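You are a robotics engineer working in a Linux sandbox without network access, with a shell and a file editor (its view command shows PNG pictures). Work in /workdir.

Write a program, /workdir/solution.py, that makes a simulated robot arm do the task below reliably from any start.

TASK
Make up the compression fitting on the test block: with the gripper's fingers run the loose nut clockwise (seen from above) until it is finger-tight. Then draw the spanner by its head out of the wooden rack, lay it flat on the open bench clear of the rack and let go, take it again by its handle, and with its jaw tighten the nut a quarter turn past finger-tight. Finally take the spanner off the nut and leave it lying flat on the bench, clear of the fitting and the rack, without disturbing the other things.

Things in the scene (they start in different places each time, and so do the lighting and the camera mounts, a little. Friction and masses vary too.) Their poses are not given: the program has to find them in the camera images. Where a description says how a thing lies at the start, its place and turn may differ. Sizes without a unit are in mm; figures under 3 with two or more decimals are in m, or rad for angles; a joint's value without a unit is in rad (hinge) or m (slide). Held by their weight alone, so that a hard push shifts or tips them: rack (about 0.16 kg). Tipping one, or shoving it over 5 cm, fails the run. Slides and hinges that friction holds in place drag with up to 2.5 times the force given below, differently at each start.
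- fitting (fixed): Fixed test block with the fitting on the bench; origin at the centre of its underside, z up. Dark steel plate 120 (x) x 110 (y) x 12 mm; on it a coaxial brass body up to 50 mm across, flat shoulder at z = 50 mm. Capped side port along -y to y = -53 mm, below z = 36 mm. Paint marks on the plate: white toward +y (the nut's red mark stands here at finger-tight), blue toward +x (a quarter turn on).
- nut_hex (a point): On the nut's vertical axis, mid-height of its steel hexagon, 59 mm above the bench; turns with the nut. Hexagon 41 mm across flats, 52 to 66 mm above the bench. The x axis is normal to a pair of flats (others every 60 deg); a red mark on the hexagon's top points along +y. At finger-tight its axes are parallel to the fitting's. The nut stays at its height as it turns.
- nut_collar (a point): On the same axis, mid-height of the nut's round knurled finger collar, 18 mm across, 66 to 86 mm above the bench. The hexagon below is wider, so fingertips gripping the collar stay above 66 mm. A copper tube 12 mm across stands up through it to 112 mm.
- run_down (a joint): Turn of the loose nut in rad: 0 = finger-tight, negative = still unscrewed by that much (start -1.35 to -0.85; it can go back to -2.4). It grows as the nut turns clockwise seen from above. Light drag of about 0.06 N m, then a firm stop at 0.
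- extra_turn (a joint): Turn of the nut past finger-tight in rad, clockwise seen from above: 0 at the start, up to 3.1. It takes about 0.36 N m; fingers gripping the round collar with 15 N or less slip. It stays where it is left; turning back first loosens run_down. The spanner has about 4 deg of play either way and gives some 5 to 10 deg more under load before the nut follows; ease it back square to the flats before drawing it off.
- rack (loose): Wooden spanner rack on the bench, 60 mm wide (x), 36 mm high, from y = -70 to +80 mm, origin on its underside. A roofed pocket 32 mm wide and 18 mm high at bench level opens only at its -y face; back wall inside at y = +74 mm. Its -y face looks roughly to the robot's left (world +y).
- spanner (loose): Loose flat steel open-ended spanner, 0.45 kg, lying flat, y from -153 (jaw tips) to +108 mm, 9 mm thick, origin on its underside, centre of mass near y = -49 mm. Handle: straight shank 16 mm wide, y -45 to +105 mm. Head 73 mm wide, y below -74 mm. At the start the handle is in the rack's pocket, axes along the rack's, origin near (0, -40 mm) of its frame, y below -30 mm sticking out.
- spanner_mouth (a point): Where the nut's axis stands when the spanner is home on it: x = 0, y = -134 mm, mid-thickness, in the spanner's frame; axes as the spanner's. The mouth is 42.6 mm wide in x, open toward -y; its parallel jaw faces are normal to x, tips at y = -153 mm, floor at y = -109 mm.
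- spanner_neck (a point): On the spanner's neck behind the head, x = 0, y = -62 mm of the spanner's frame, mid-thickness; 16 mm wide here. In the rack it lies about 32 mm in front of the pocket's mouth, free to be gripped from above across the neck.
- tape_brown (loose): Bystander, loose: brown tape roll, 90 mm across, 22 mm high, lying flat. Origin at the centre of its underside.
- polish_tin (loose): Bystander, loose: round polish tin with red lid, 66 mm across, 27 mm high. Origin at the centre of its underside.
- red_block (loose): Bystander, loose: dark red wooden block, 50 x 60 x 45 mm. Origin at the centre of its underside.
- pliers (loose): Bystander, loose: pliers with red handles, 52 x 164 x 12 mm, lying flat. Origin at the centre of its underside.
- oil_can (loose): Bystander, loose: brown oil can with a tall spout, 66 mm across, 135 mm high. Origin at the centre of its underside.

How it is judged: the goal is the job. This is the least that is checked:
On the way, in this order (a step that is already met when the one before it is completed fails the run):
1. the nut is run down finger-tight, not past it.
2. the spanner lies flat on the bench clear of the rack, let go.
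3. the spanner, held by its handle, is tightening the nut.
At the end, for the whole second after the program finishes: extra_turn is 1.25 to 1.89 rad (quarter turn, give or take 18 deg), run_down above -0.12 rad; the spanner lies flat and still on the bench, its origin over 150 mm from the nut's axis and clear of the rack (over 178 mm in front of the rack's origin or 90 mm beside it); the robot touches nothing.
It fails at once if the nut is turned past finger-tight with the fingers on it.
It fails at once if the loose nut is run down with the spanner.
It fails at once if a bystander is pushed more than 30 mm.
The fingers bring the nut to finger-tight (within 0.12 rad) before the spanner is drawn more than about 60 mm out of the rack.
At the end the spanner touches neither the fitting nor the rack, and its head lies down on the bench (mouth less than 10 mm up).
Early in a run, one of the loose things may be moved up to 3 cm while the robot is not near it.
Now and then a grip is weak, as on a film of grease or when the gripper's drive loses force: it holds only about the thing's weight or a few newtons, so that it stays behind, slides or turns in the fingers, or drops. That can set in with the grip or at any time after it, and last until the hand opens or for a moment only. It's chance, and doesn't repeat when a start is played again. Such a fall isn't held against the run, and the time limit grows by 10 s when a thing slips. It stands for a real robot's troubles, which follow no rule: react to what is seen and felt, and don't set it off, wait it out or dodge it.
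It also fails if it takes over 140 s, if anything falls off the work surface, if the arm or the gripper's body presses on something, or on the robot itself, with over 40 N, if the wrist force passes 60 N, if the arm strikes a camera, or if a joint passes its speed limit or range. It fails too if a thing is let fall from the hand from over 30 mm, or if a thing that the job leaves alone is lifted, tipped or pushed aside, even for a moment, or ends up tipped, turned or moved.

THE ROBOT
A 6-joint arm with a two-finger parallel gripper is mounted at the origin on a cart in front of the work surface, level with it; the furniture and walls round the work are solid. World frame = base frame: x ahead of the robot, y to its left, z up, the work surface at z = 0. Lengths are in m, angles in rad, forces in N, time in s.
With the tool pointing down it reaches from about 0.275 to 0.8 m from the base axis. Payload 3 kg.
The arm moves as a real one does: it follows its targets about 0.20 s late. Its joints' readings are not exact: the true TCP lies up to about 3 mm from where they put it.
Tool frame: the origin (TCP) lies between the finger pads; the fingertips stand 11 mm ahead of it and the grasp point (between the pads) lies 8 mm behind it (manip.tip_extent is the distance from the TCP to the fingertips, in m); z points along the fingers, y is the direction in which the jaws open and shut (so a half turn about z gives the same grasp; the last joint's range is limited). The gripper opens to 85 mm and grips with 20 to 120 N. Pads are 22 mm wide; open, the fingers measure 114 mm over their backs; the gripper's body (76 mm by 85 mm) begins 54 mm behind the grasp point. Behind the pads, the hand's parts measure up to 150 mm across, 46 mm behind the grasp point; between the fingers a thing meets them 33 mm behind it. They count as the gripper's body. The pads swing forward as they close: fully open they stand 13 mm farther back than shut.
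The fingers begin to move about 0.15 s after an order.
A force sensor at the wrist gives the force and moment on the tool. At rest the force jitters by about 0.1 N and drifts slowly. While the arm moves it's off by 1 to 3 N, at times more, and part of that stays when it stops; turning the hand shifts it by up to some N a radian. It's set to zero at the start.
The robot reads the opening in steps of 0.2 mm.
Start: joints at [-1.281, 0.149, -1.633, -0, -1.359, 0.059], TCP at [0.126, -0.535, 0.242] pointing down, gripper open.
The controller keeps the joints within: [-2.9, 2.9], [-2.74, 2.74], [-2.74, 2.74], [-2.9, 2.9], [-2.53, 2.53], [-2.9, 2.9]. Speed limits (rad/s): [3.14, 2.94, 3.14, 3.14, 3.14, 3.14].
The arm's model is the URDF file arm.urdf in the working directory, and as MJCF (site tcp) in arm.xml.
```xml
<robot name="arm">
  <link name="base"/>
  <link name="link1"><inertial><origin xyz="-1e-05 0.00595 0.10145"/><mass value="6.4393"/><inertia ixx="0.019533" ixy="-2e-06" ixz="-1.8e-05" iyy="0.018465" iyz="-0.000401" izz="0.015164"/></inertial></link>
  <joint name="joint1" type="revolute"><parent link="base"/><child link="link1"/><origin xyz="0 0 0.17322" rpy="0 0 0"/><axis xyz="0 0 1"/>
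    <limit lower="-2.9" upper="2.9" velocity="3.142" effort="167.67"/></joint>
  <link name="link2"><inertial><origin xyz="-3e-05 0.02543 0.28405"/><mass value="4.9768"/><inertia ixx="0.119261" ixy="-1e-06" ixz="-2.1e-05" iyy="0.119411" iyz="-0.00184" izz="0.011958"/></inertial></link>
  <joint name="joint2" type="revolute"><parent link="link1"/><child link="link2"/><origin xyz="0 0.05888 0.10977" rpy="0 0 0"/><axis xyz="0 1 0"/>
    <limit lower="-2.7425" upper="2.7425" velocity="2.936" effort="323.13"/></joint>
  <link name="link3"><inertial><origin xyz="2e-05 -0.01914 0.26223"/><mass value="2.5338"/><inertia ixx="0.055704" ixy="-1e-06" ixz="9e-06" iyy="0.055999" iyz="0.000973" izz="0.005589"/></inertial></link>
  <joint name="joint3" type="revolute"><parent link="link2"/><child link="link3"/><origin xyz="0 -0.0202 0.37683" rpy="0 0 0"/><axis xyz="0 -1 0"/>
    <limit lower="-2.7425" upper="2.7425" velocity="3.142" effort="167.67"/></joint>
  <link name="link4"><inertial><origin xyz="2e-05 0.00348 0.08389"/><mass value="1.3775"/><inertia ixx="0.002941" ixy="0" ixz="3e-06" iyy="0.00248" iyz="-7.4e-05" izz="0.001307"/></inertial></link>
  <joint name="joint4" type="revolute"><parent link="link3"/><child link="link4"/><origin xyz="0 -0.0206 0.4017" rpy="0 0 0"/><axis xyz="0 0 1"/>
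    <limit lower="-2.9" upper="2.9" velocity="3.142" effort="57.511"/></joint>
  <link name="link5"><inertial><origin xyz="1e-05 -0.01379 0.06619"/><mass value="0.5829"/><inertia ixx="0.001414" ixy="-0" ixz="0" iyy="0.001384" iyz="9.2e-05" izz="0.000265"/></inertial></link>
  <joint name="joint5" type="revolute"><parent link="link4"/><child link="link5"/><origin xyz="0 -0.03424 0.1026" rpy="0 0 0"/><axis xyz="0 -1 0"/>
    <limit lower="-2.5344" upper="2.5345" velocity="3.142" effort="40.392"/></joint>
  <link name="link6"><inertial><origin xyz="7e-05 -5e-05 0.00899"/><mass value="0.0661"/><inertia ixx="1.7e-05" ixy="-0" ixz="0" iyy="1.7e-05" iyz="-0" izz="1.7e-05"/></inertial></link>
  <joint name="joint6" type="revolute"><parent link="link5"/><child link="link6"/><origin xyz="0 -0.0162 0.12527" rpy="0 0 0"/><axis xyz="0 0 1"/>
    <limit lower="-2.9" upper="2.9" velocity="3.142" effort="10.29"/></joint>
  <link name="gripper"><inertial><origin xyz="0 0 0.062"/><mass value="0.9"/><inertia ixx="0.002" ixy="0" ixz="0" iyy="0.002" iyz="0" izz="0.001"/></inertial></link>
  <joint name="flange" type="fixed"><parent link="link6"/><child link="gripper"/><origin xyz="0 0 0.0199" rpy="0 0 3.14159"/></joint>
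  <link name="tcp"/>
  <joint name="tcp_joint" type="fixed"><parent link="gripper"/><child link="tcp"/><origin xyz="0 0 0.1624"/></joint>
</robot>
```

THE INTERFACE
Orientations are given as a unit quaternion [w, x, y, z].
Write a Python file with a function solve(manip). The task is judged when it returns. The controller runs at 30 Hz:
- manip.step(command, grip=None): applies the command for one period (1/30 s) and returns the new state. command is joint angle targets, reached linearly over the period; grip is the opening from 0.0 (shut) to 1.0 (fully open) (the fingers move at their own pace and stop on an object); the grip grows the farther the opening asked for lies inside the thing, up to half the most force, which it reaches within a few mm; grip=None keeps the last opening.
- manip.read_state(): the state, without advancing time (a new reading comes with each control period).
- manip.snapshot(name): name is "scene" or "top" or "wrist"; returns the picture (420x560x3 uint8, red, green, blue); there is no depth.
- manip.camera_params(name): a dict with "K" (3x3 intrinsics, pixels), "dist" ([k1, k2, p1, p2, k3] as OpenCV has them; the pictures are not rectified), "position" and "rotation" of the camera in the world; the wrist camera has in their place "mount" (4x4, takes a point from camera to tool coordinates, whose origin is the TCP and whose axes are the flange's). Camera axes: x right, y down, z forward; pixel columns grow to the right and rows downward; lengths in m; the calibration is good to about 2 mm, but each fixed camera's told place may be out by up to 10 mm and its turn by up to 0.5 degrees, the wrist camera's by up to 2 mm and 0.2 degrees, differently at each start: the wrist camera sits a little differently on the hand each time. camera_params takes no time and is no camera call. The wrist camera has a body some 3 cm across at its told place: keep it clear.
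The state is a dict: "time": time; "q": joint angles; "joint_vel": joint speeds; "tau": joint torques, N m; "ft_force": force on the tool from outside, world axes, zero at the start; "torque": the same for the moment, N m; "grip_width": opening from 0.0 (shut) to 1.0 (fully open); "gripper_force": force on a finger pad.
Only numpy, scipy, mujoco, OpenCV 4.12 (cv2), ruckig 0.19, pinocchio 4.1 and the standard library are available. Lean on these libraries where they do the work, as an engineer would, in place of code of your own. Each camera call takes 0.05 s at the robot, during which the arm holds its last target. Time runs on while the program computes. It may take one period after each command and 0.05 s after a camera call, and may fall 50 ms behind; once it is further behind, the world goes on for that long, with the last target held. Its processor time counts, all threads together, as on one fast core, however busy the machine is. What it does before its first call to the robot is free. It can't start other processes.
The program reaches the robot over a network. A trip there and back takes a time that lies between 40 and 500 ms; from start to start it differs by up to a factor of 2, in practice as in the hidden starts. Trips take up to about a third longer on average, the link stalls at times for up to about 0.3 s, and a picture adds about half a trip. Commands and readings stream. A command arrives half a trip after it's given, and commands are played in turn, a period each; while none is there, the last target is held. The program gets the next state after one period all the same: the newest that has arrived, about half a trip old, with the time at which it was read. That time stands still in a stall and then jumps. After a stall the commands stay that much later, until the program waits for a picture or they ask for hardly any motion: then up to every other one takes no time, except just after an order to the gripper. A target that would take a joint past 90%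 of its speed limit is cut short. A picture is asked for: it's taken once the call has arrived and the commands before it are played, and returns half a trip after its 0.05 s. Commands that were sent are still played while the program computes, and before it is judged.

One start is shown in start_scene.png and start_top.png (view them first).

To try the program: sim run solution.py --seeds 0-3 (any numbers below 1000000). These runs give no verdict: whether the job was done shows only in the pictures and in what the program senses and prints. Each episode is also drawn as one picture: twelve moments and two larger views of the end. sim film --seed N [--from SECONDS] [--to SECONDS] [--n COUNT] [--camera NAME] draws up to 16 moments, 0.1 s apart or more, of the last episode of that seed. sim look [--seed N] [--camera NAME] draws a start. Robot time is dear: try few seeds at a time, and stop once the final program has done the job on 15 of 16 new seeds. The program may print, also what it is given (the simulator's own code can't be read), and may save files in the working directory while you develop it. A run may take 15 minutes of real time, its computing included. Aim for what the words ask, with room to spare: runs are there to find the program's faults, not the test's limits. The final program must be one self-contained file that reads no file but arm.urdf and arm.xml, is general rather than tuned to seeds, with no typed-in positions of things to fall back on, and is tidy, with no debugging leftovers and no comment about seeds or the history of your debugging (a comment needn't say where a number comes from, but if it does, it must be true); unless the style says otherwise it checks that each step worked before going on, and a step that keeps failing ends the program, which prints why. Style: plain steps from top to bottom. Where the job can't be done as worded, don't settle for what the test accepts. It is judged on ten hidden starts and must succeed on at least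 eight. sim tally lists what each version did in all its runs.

View /workdir/start_scene.png

View /workdir/start_top.png

```bash
cd /workdir; ls -la; cat arm.xml; sim --help; nproc; python -V
```

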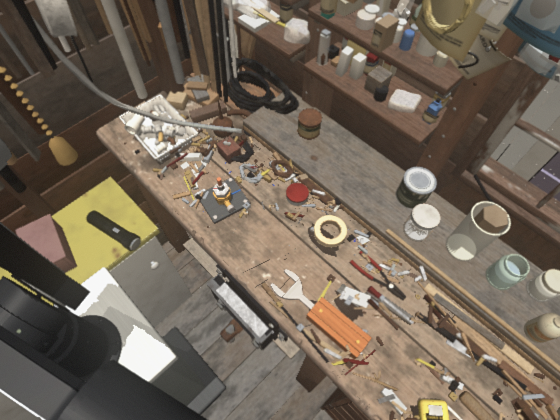

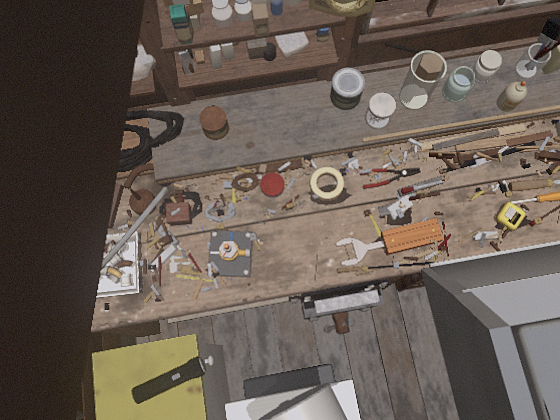

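```text
total 860
drwxr-xr-x  3 agent agent   4096 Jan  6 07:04 .
drwxr-xr-x 23 root  root    4096 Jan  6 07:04 ..
-rw-r--r--  1 agent agent   3056 Jan  1  1970 arm.urdf
-rw-r--r--  1 agent agent   2088 Jan  1  1970 arm.xml
drwxr-xr-x  2 agent agent   4096 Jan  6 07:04 pics
-rw-r--r--  1 agent agent 410756 Jan  1  1970 start_scene.png
-rw-r--r--  1 agent agent 443657 Jan  1  1970 start_top.png
<mujoco model="arm">
  <compiler angle="radian" eulerseq="XYZ"/>
  <worldbody>
    <body name="link1" pos="0 0 0.17322" euler="0 0 0">
      <joint name="joint1" axis="0 0 1" range="-2.9 2.9" armature="4.55"/>
      <inertial pos="-1e-05 0.00595 0.10145" mass="6.4393" fullinertia="0.019533 0.018465 0.015164 -2e-06 -1.8e-05 -0.000401"/>
      <body name="link2" pos="0 0.05888 0.10977" euler="0 0 0">
        <joint name="joint2" axis="0 1 0" range="-2.7425 2.7425" armature="12"/>
        <inertial pos="-3e-05 0.02543 0.28405" mass="4.9768" fullinertia="0.119261 0.119411 0.011958 -1e-06 -2.1e-05 -0.00184"/>
        <body name="link3" pos="0 -0.0202 0.37683" euler="0 0 0">
          <joint name="joint3" axis="0 -1 0" range="-2.7425 2.7425" armature="4.21"/>
          <inertial pos="2e-05 -0.01914 0.26223" mass="2.5338" fullinertia="0.055704 0.055999 0.005589 -1e-06 9e-06 0.000973"/>
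          <body name="link4" pos="0 -0.0206 0.4017" euler="0 0 0">
            <joint name="joint4" axis="0 0 1" range="-2.9 2.9" armature="0.82"/>
            <inertial pos="2e-05 0.00348 0.08389" mass="1.3775" fullinertia="0.002941 0.00248 0.001307 0 3e-06 -7.4e-05"/>
            <body name="link5" pos="0 -0.03424 0.1026" euler="0 0 0">
              <joint name="joint5" axis="0 -1 0" range="-2.5344 2.5345" armature="0.581"/>
              <inertial pos="1e-05 -0.01379 0.06619" mass="0.5829" fullinertia="0.001414 0.001384 0.000265 -0 0 9.2e-05"/>
              <body name="link6" pos="0 -0.0162 0.12527" euler="0 0 0">
                <joint name="joint6" axis="0 0 1" range="-2.9 2.9" armature="0.038"/>
                <inertial pos="7e-05 -5e-05 0.00899" mass="0.0661" fullinertia="1.7e-05 1.7e-05 1.7e-05 -0 0 -0"/>
                <body name="gripper" pos="0 0 0.0199" euler="0 0 3.14159">
                  <inertial pos="0 0 0.062" mass="0.9" diaginertia="0.002 0.002 0.001"/>
                  <site name="tcp" pos="0 0 0.1624"/>
                </body>
              </body>
            </body>
          </body>
        </body>
      </body>
    </body>
  </worldbody>
</mujoco>usage: sim [-h] {run,look,film,tally} ...

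positional arguments:
  {run,look,film,tally}

options:
  -h, --help            show this help message and exit
4
Python 3.13.15
```

```bash
cd /workdir; sim run --help; sim look --help; sim film --help; ls pics; python -c "
import cv2
for n in ['scene','top']:
    im=cv2.imread(f'start_{n}.png'); cv2.imwrite(f'/tmp/{n}.png',cv2.resize(im[90:400,100:480],None,fx=4,fy=4,interpolation=cv2.INTER_CUBIC))
"; pip list 2>/dev/null
```

View /tmp/top.png

View /tmp/scene.png

```text
usage: sim run [-h] [--seeds SEEDS] [--film] program

positional arguments:
  program

options:
  -h, --help     show this help message and exit
  --seeds SEEDS
  --film
usage: sim look [-h] [--seed SEED] [--camera CAMERA]

options:
  -h, --help       show this help message and exit
  --seed SEED
  --camera CAMERA
usage: sim film [-h] [--seed SEED] [--from START] [--to STOP] [--n N]
                [--camera CAMERA]

options:
  -h, --help       show this help message and exit
  --seed SEED
  --from START
  --to STOP
  --n N
  --camera CAMERA
```

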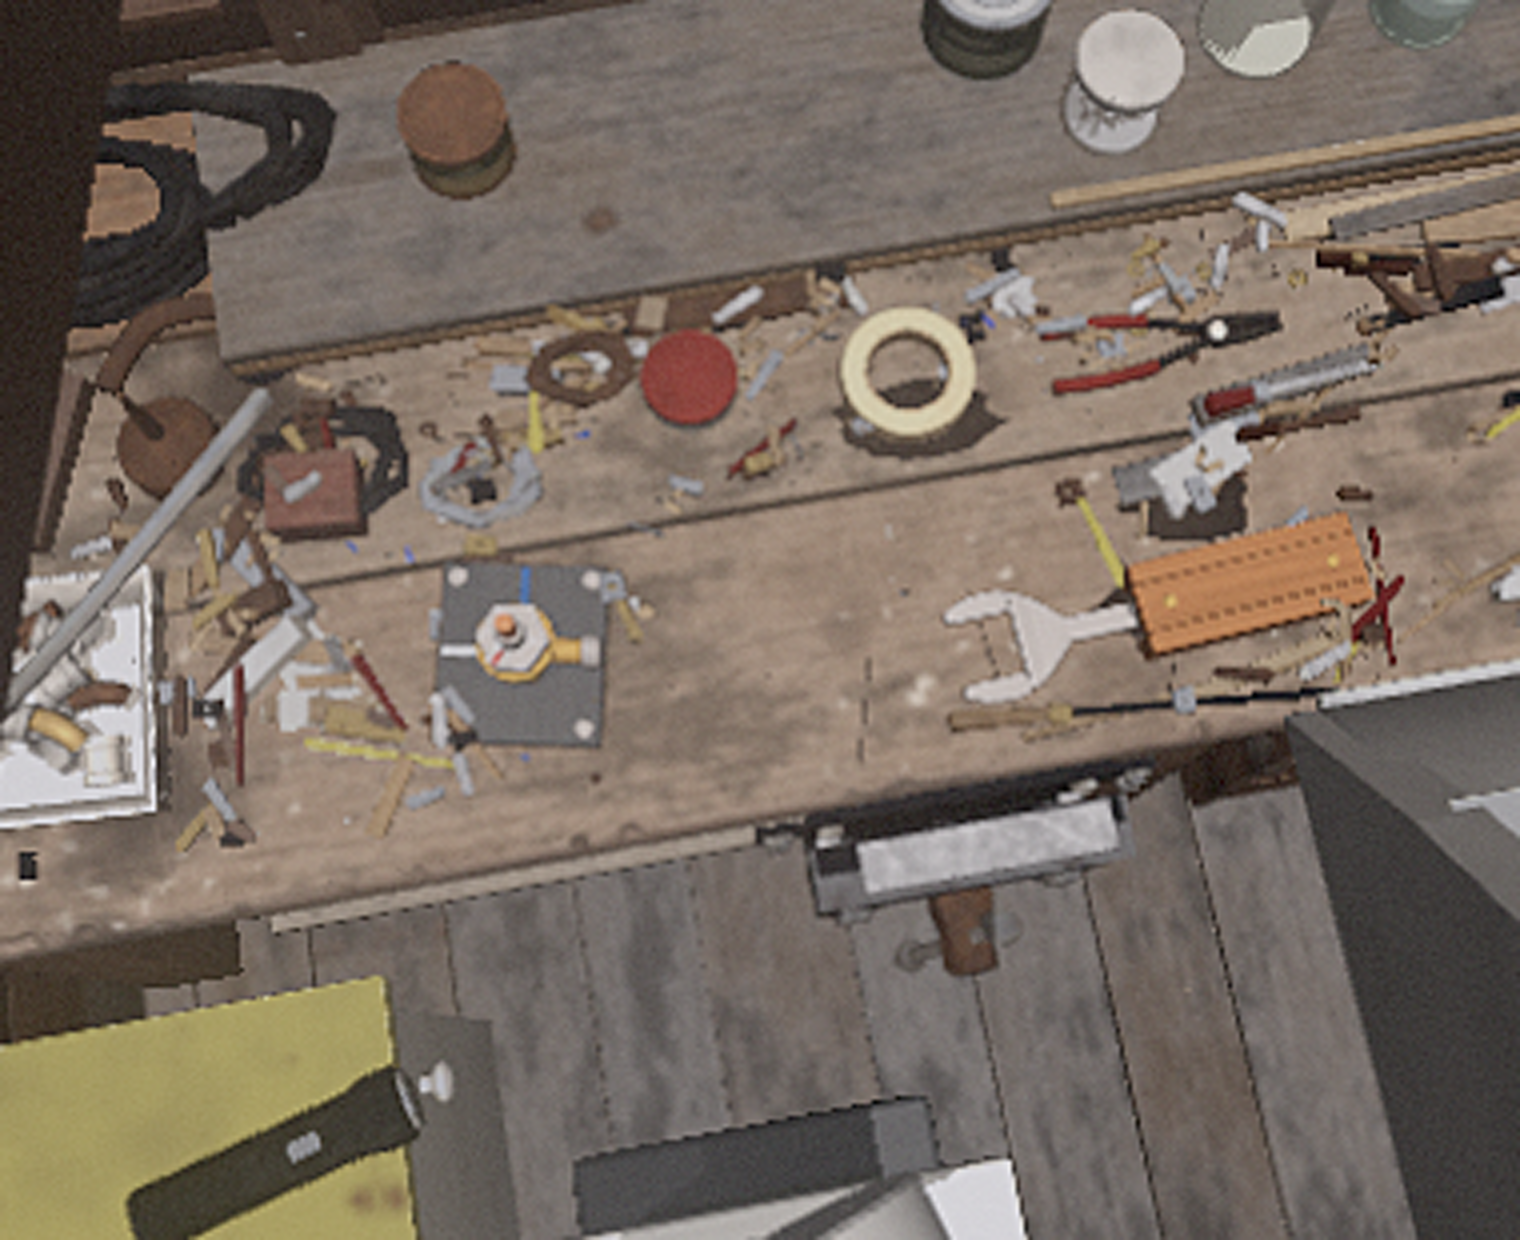

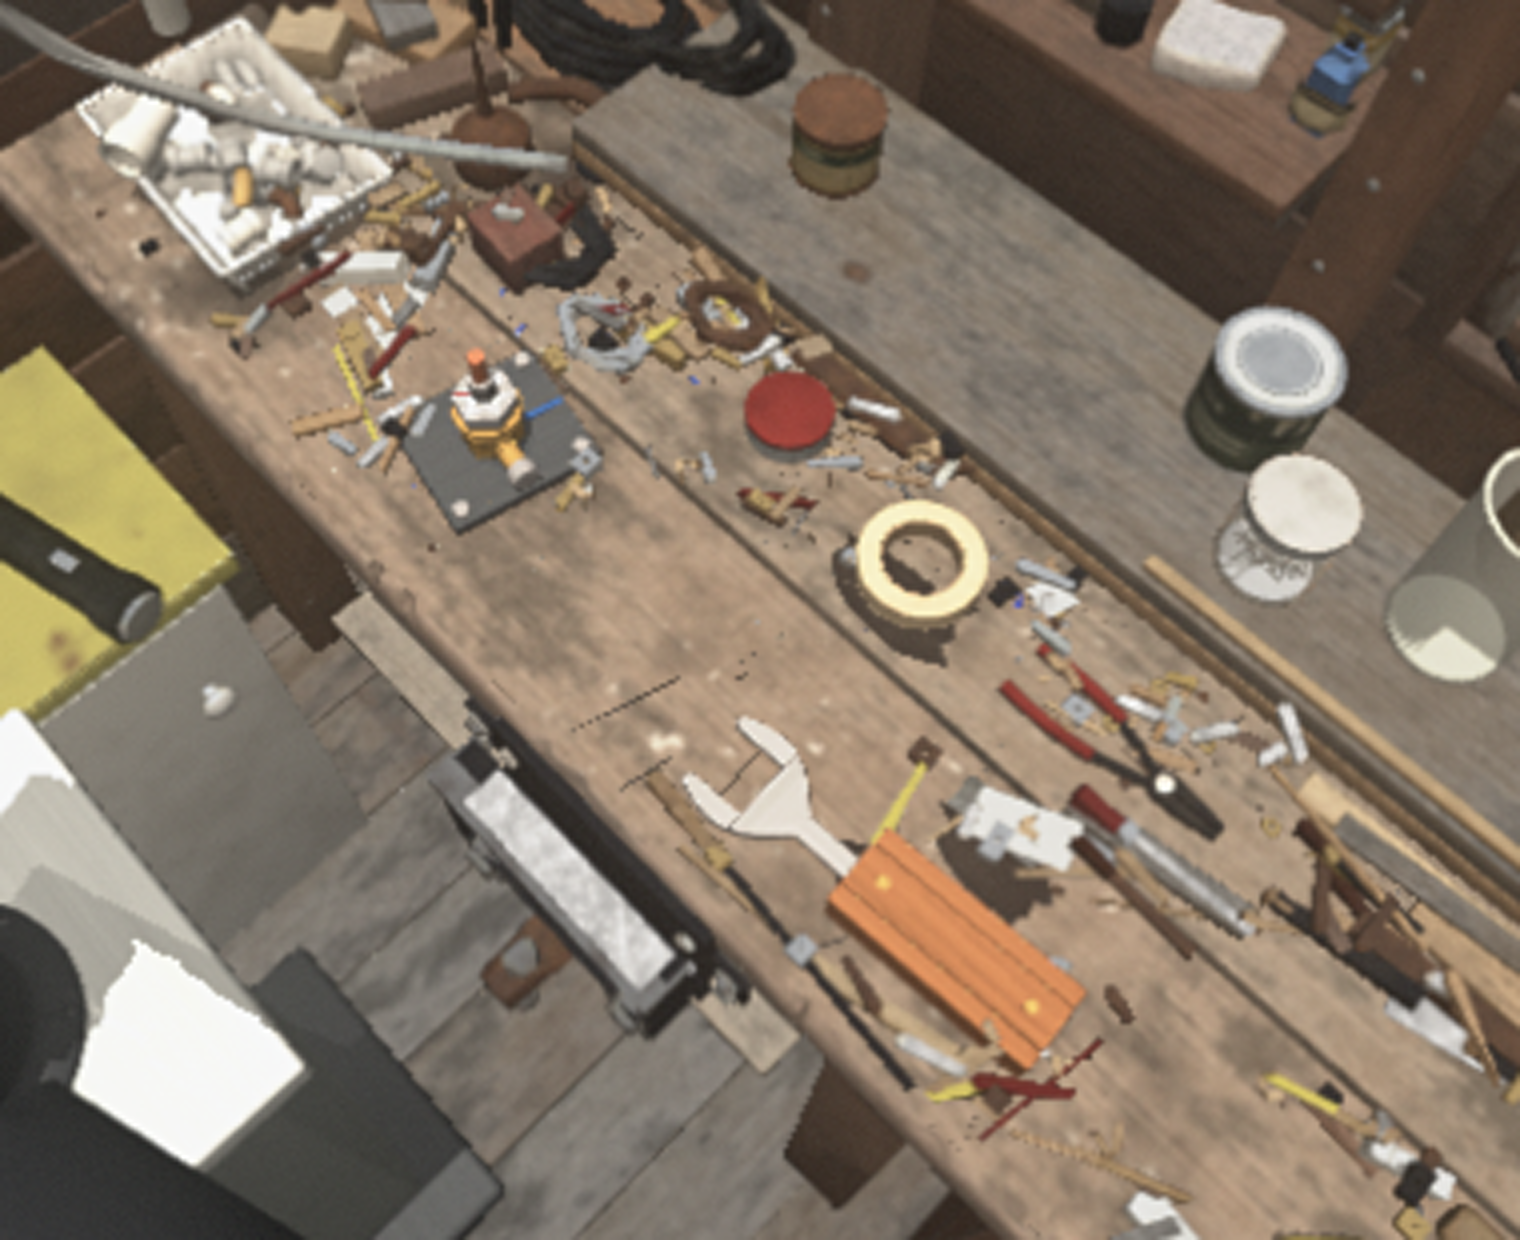

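```bash
cd /workdir; for s in 1 2 3; do sim look --seed $s --camera top; done; sim look --seed 1 --camera wrist; ls -la pics
```

```text
picture: /workdir/pics/look_1.png
picture: /workdir/pics/look_2.png
picture: /workdir/pics/look_3.png
picture: /workdir/pics/look_4.png
total 1552
drwxr-xr-x 2 agent agent   4096 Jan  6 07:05 .
drwxr-xr-x 3 agent agent   4096 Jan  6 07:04 ..
-rw-r--r-- 1 agent agent 448246 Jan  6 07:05 look_1.png
-rw-r--r-- 1 agent agent 437425 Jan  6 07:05 look_2.png
-rw-r--r-- 1 agent agent 429787 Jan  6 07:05 look_3.png
-rw-r--r-- 1 agent agent 261494 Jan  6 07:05 look_4.png
```

```bash
cd /workdir; python -c "
import cv2,numpy as np
a=[cv2.imread(f'pics/look_{i}.png') for i in (1,2,3,4)]
print(a[0].shape)
cv2.imwrite('/tmp/a.png',cv2.resize(np.vstack([np.hstack(a[:2]),np.hstack(a[2:])]),None,fx=1.5,fy=1.5,interpolation=cv2.INTER_CUBIC))"
mkdir -p dev; cat > dev/probe0.py <<'E'
import numpy as np
def solve(m):
    np.set_printoptions(precision=4,suppress=True)
    for n in ['scene','top','wrist']: print(n,m.camera_params(n))
    print(m.read_state(), m.tip_extent, [a for a in dir(m) if a[0]!='_'])
E
sim run dev/probe0.py --seeds 1
```

View /tmp/a.png

```text
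(420, 560, 3)
seed 1: ran (1.3 s)
  peaks (forces smoothed over 0.04 s; joint_speed as a share of its limit): {'wrist_N': 0.02, 'joint_speed': 0.0}
  printed:
    scene {'K': array([[375.935 ,   0.    , 276.3448],
           [  0.    , 375.935 , 210.5681],
           [  0.    ,   0.    ,   1.    ]]), 'dist': array([-0.0341,  0.    ,  0.    ,  0.    ,  0.    ]), 'position': array([ 0.2464, -0.4122,  0.9407]), 'rotation': array([-0.2359,  0.8908, -0.3758,  0.0976])}
    top {'K': array([[515.5815,   0.    , 288.0366],
           [  0.    , 515.5815, 205.947 ],
           [  0.    ,   0.    ,   1.    ]]), 'dist': array([0.0365, 0.    , 0.    , 0.    , 0.    ]), 'position': array([ 0.2607, -0.0018,  1.3408]), 'rotation': array([ 0.0726, -0.5945,  0.7959, -0.089 ])}
    wrist {'K': array([[398.8358,   0.    , 274.5397],
           [  0.    , 398.8358, 202.5222],
           [  0.    ,   0.    ,   1.    ]]), 'dist': array([0.0024, 0.    , 0.    , 0.    , 0.    ]), 'mount': array([[-0.0003, -0.9457, -0.3251,  0.0837],
           [ 1.    , -0.0005,  0.0007,  0.0198],
           [-0.0009, -0.3251,  0.9457, -0.1303],
           [ 0.    ,  0.    ,  0.    ,  1.    ]])}
    {'time': 0.0, 'q': array([-1.2811,  0.1496, -1.6335,  0.0001, -1.3595,  0.0589]), 'joint_vel': array([-0.0002,  0.0003, -0.001 , -0.0004,  0.0014,  0.0016]), 'tau': array([  0.0077, -34.7378,  20.1667,  -0.6993,   0.0041,   0.0067]), 'ft_force': array([0., 0., 0.]), 'torque': array([0.005 , 0.0033, 0.0019]), 'gripper_force': 0.0, 'grip_width': 1.0003747072599531} 0.011 ['IKError', 'camera_params', 'read_state', 'snapshot', 'step', 'tip_extent']
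1 run
```

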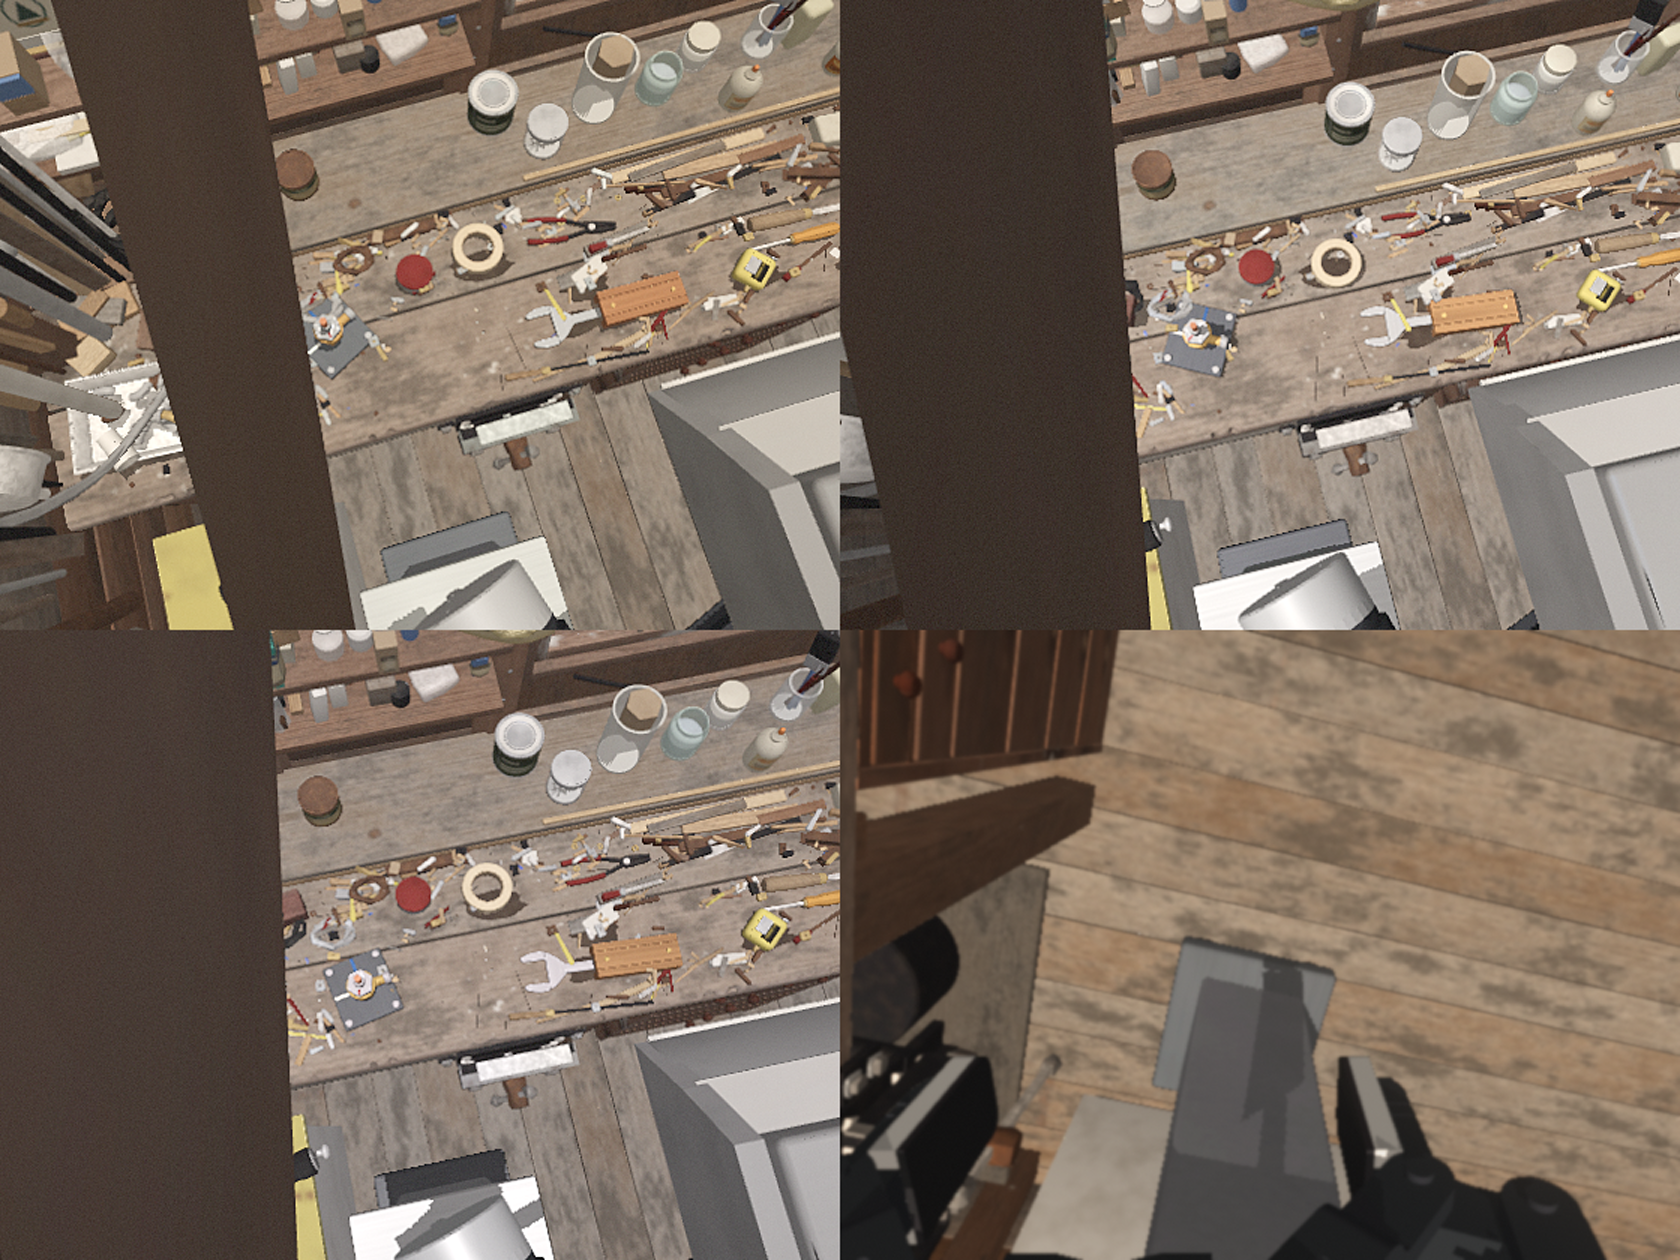

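```bash
cd /workdir; cat > dev/rect0.py <<'E'
import cv2,numpy as np
from scipy.spatial.transform import Rotation as R
im=cv2.imread('pics/look_1.png')
K=np.array([[515.5815,0,288.0366],[0,515.5815,205.947],[0,0,1]]);d=np.array([.0365,0,0,0,0]);p=np.array([0.2607,-0.0018,1.3408]);r=R.from_quat([0.0726,-0.5945,0.7959,-0.089],scalar_first=True).as_matrix()
xs=np.arange(1.0,0.0,-.001);ys=np.arange(.7,-.7,-.001)
X,Y=np.meshgrid(xs,ys,indexing='ij');P=(np.stack([X,Y,0*X],-1)-p)@r
u=P[...,:2]/P[...,2:];u=u*(1+d[0]*(u**2).sum(-1,keepdims=True));u=(u*K[0,0]+K[:2,2]).astype('f4')
o=cv2.remap(im,u[...,0],u[...,1],cv2.INTER_CUBIC)
for i in range(0,1000,100): cv2.line(o,(0,i),(1400,i),(0,255,0));cv2.putText(o,f'{1-i/1000:.1f}',(0,i+15),0,.5,(0,255,0))
for i in range(0,1400,100): cv2.line(o,(i,0),(i,1000),(0,255,0));cv2.putText(o,f'{.7-i/1000:.1f}',(i,30),0,.5,(0,255,0))
cv2.imwrite('/tmp/a.png',o)
E
python dev/rect0.py; for s in 1 2 4 5; do sim look --seed $s --camera scene; done; python -c "
import cv2,numpy as np
a=[cv2.imread(f'pics/look_{i}.png') for i in (5,6,7,8)]
cv2.imwrite('/tmp/b.png',cv2.resize(np.vstack([np.hstack(a[:2]),np.hstack(a[2:])]),None,fx=1.6,fy=1.6,interpolation=cv2.INTER_CUBIC))"
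```

View /tmp/a.png

View /tmp/b.png

```text
picture: /workdir/pics/look_5.png
picture: /workdir/pics/look_6.png
picture: /workdir/pics/look_7.png
picture: /workdir/pics/look_8.png
```

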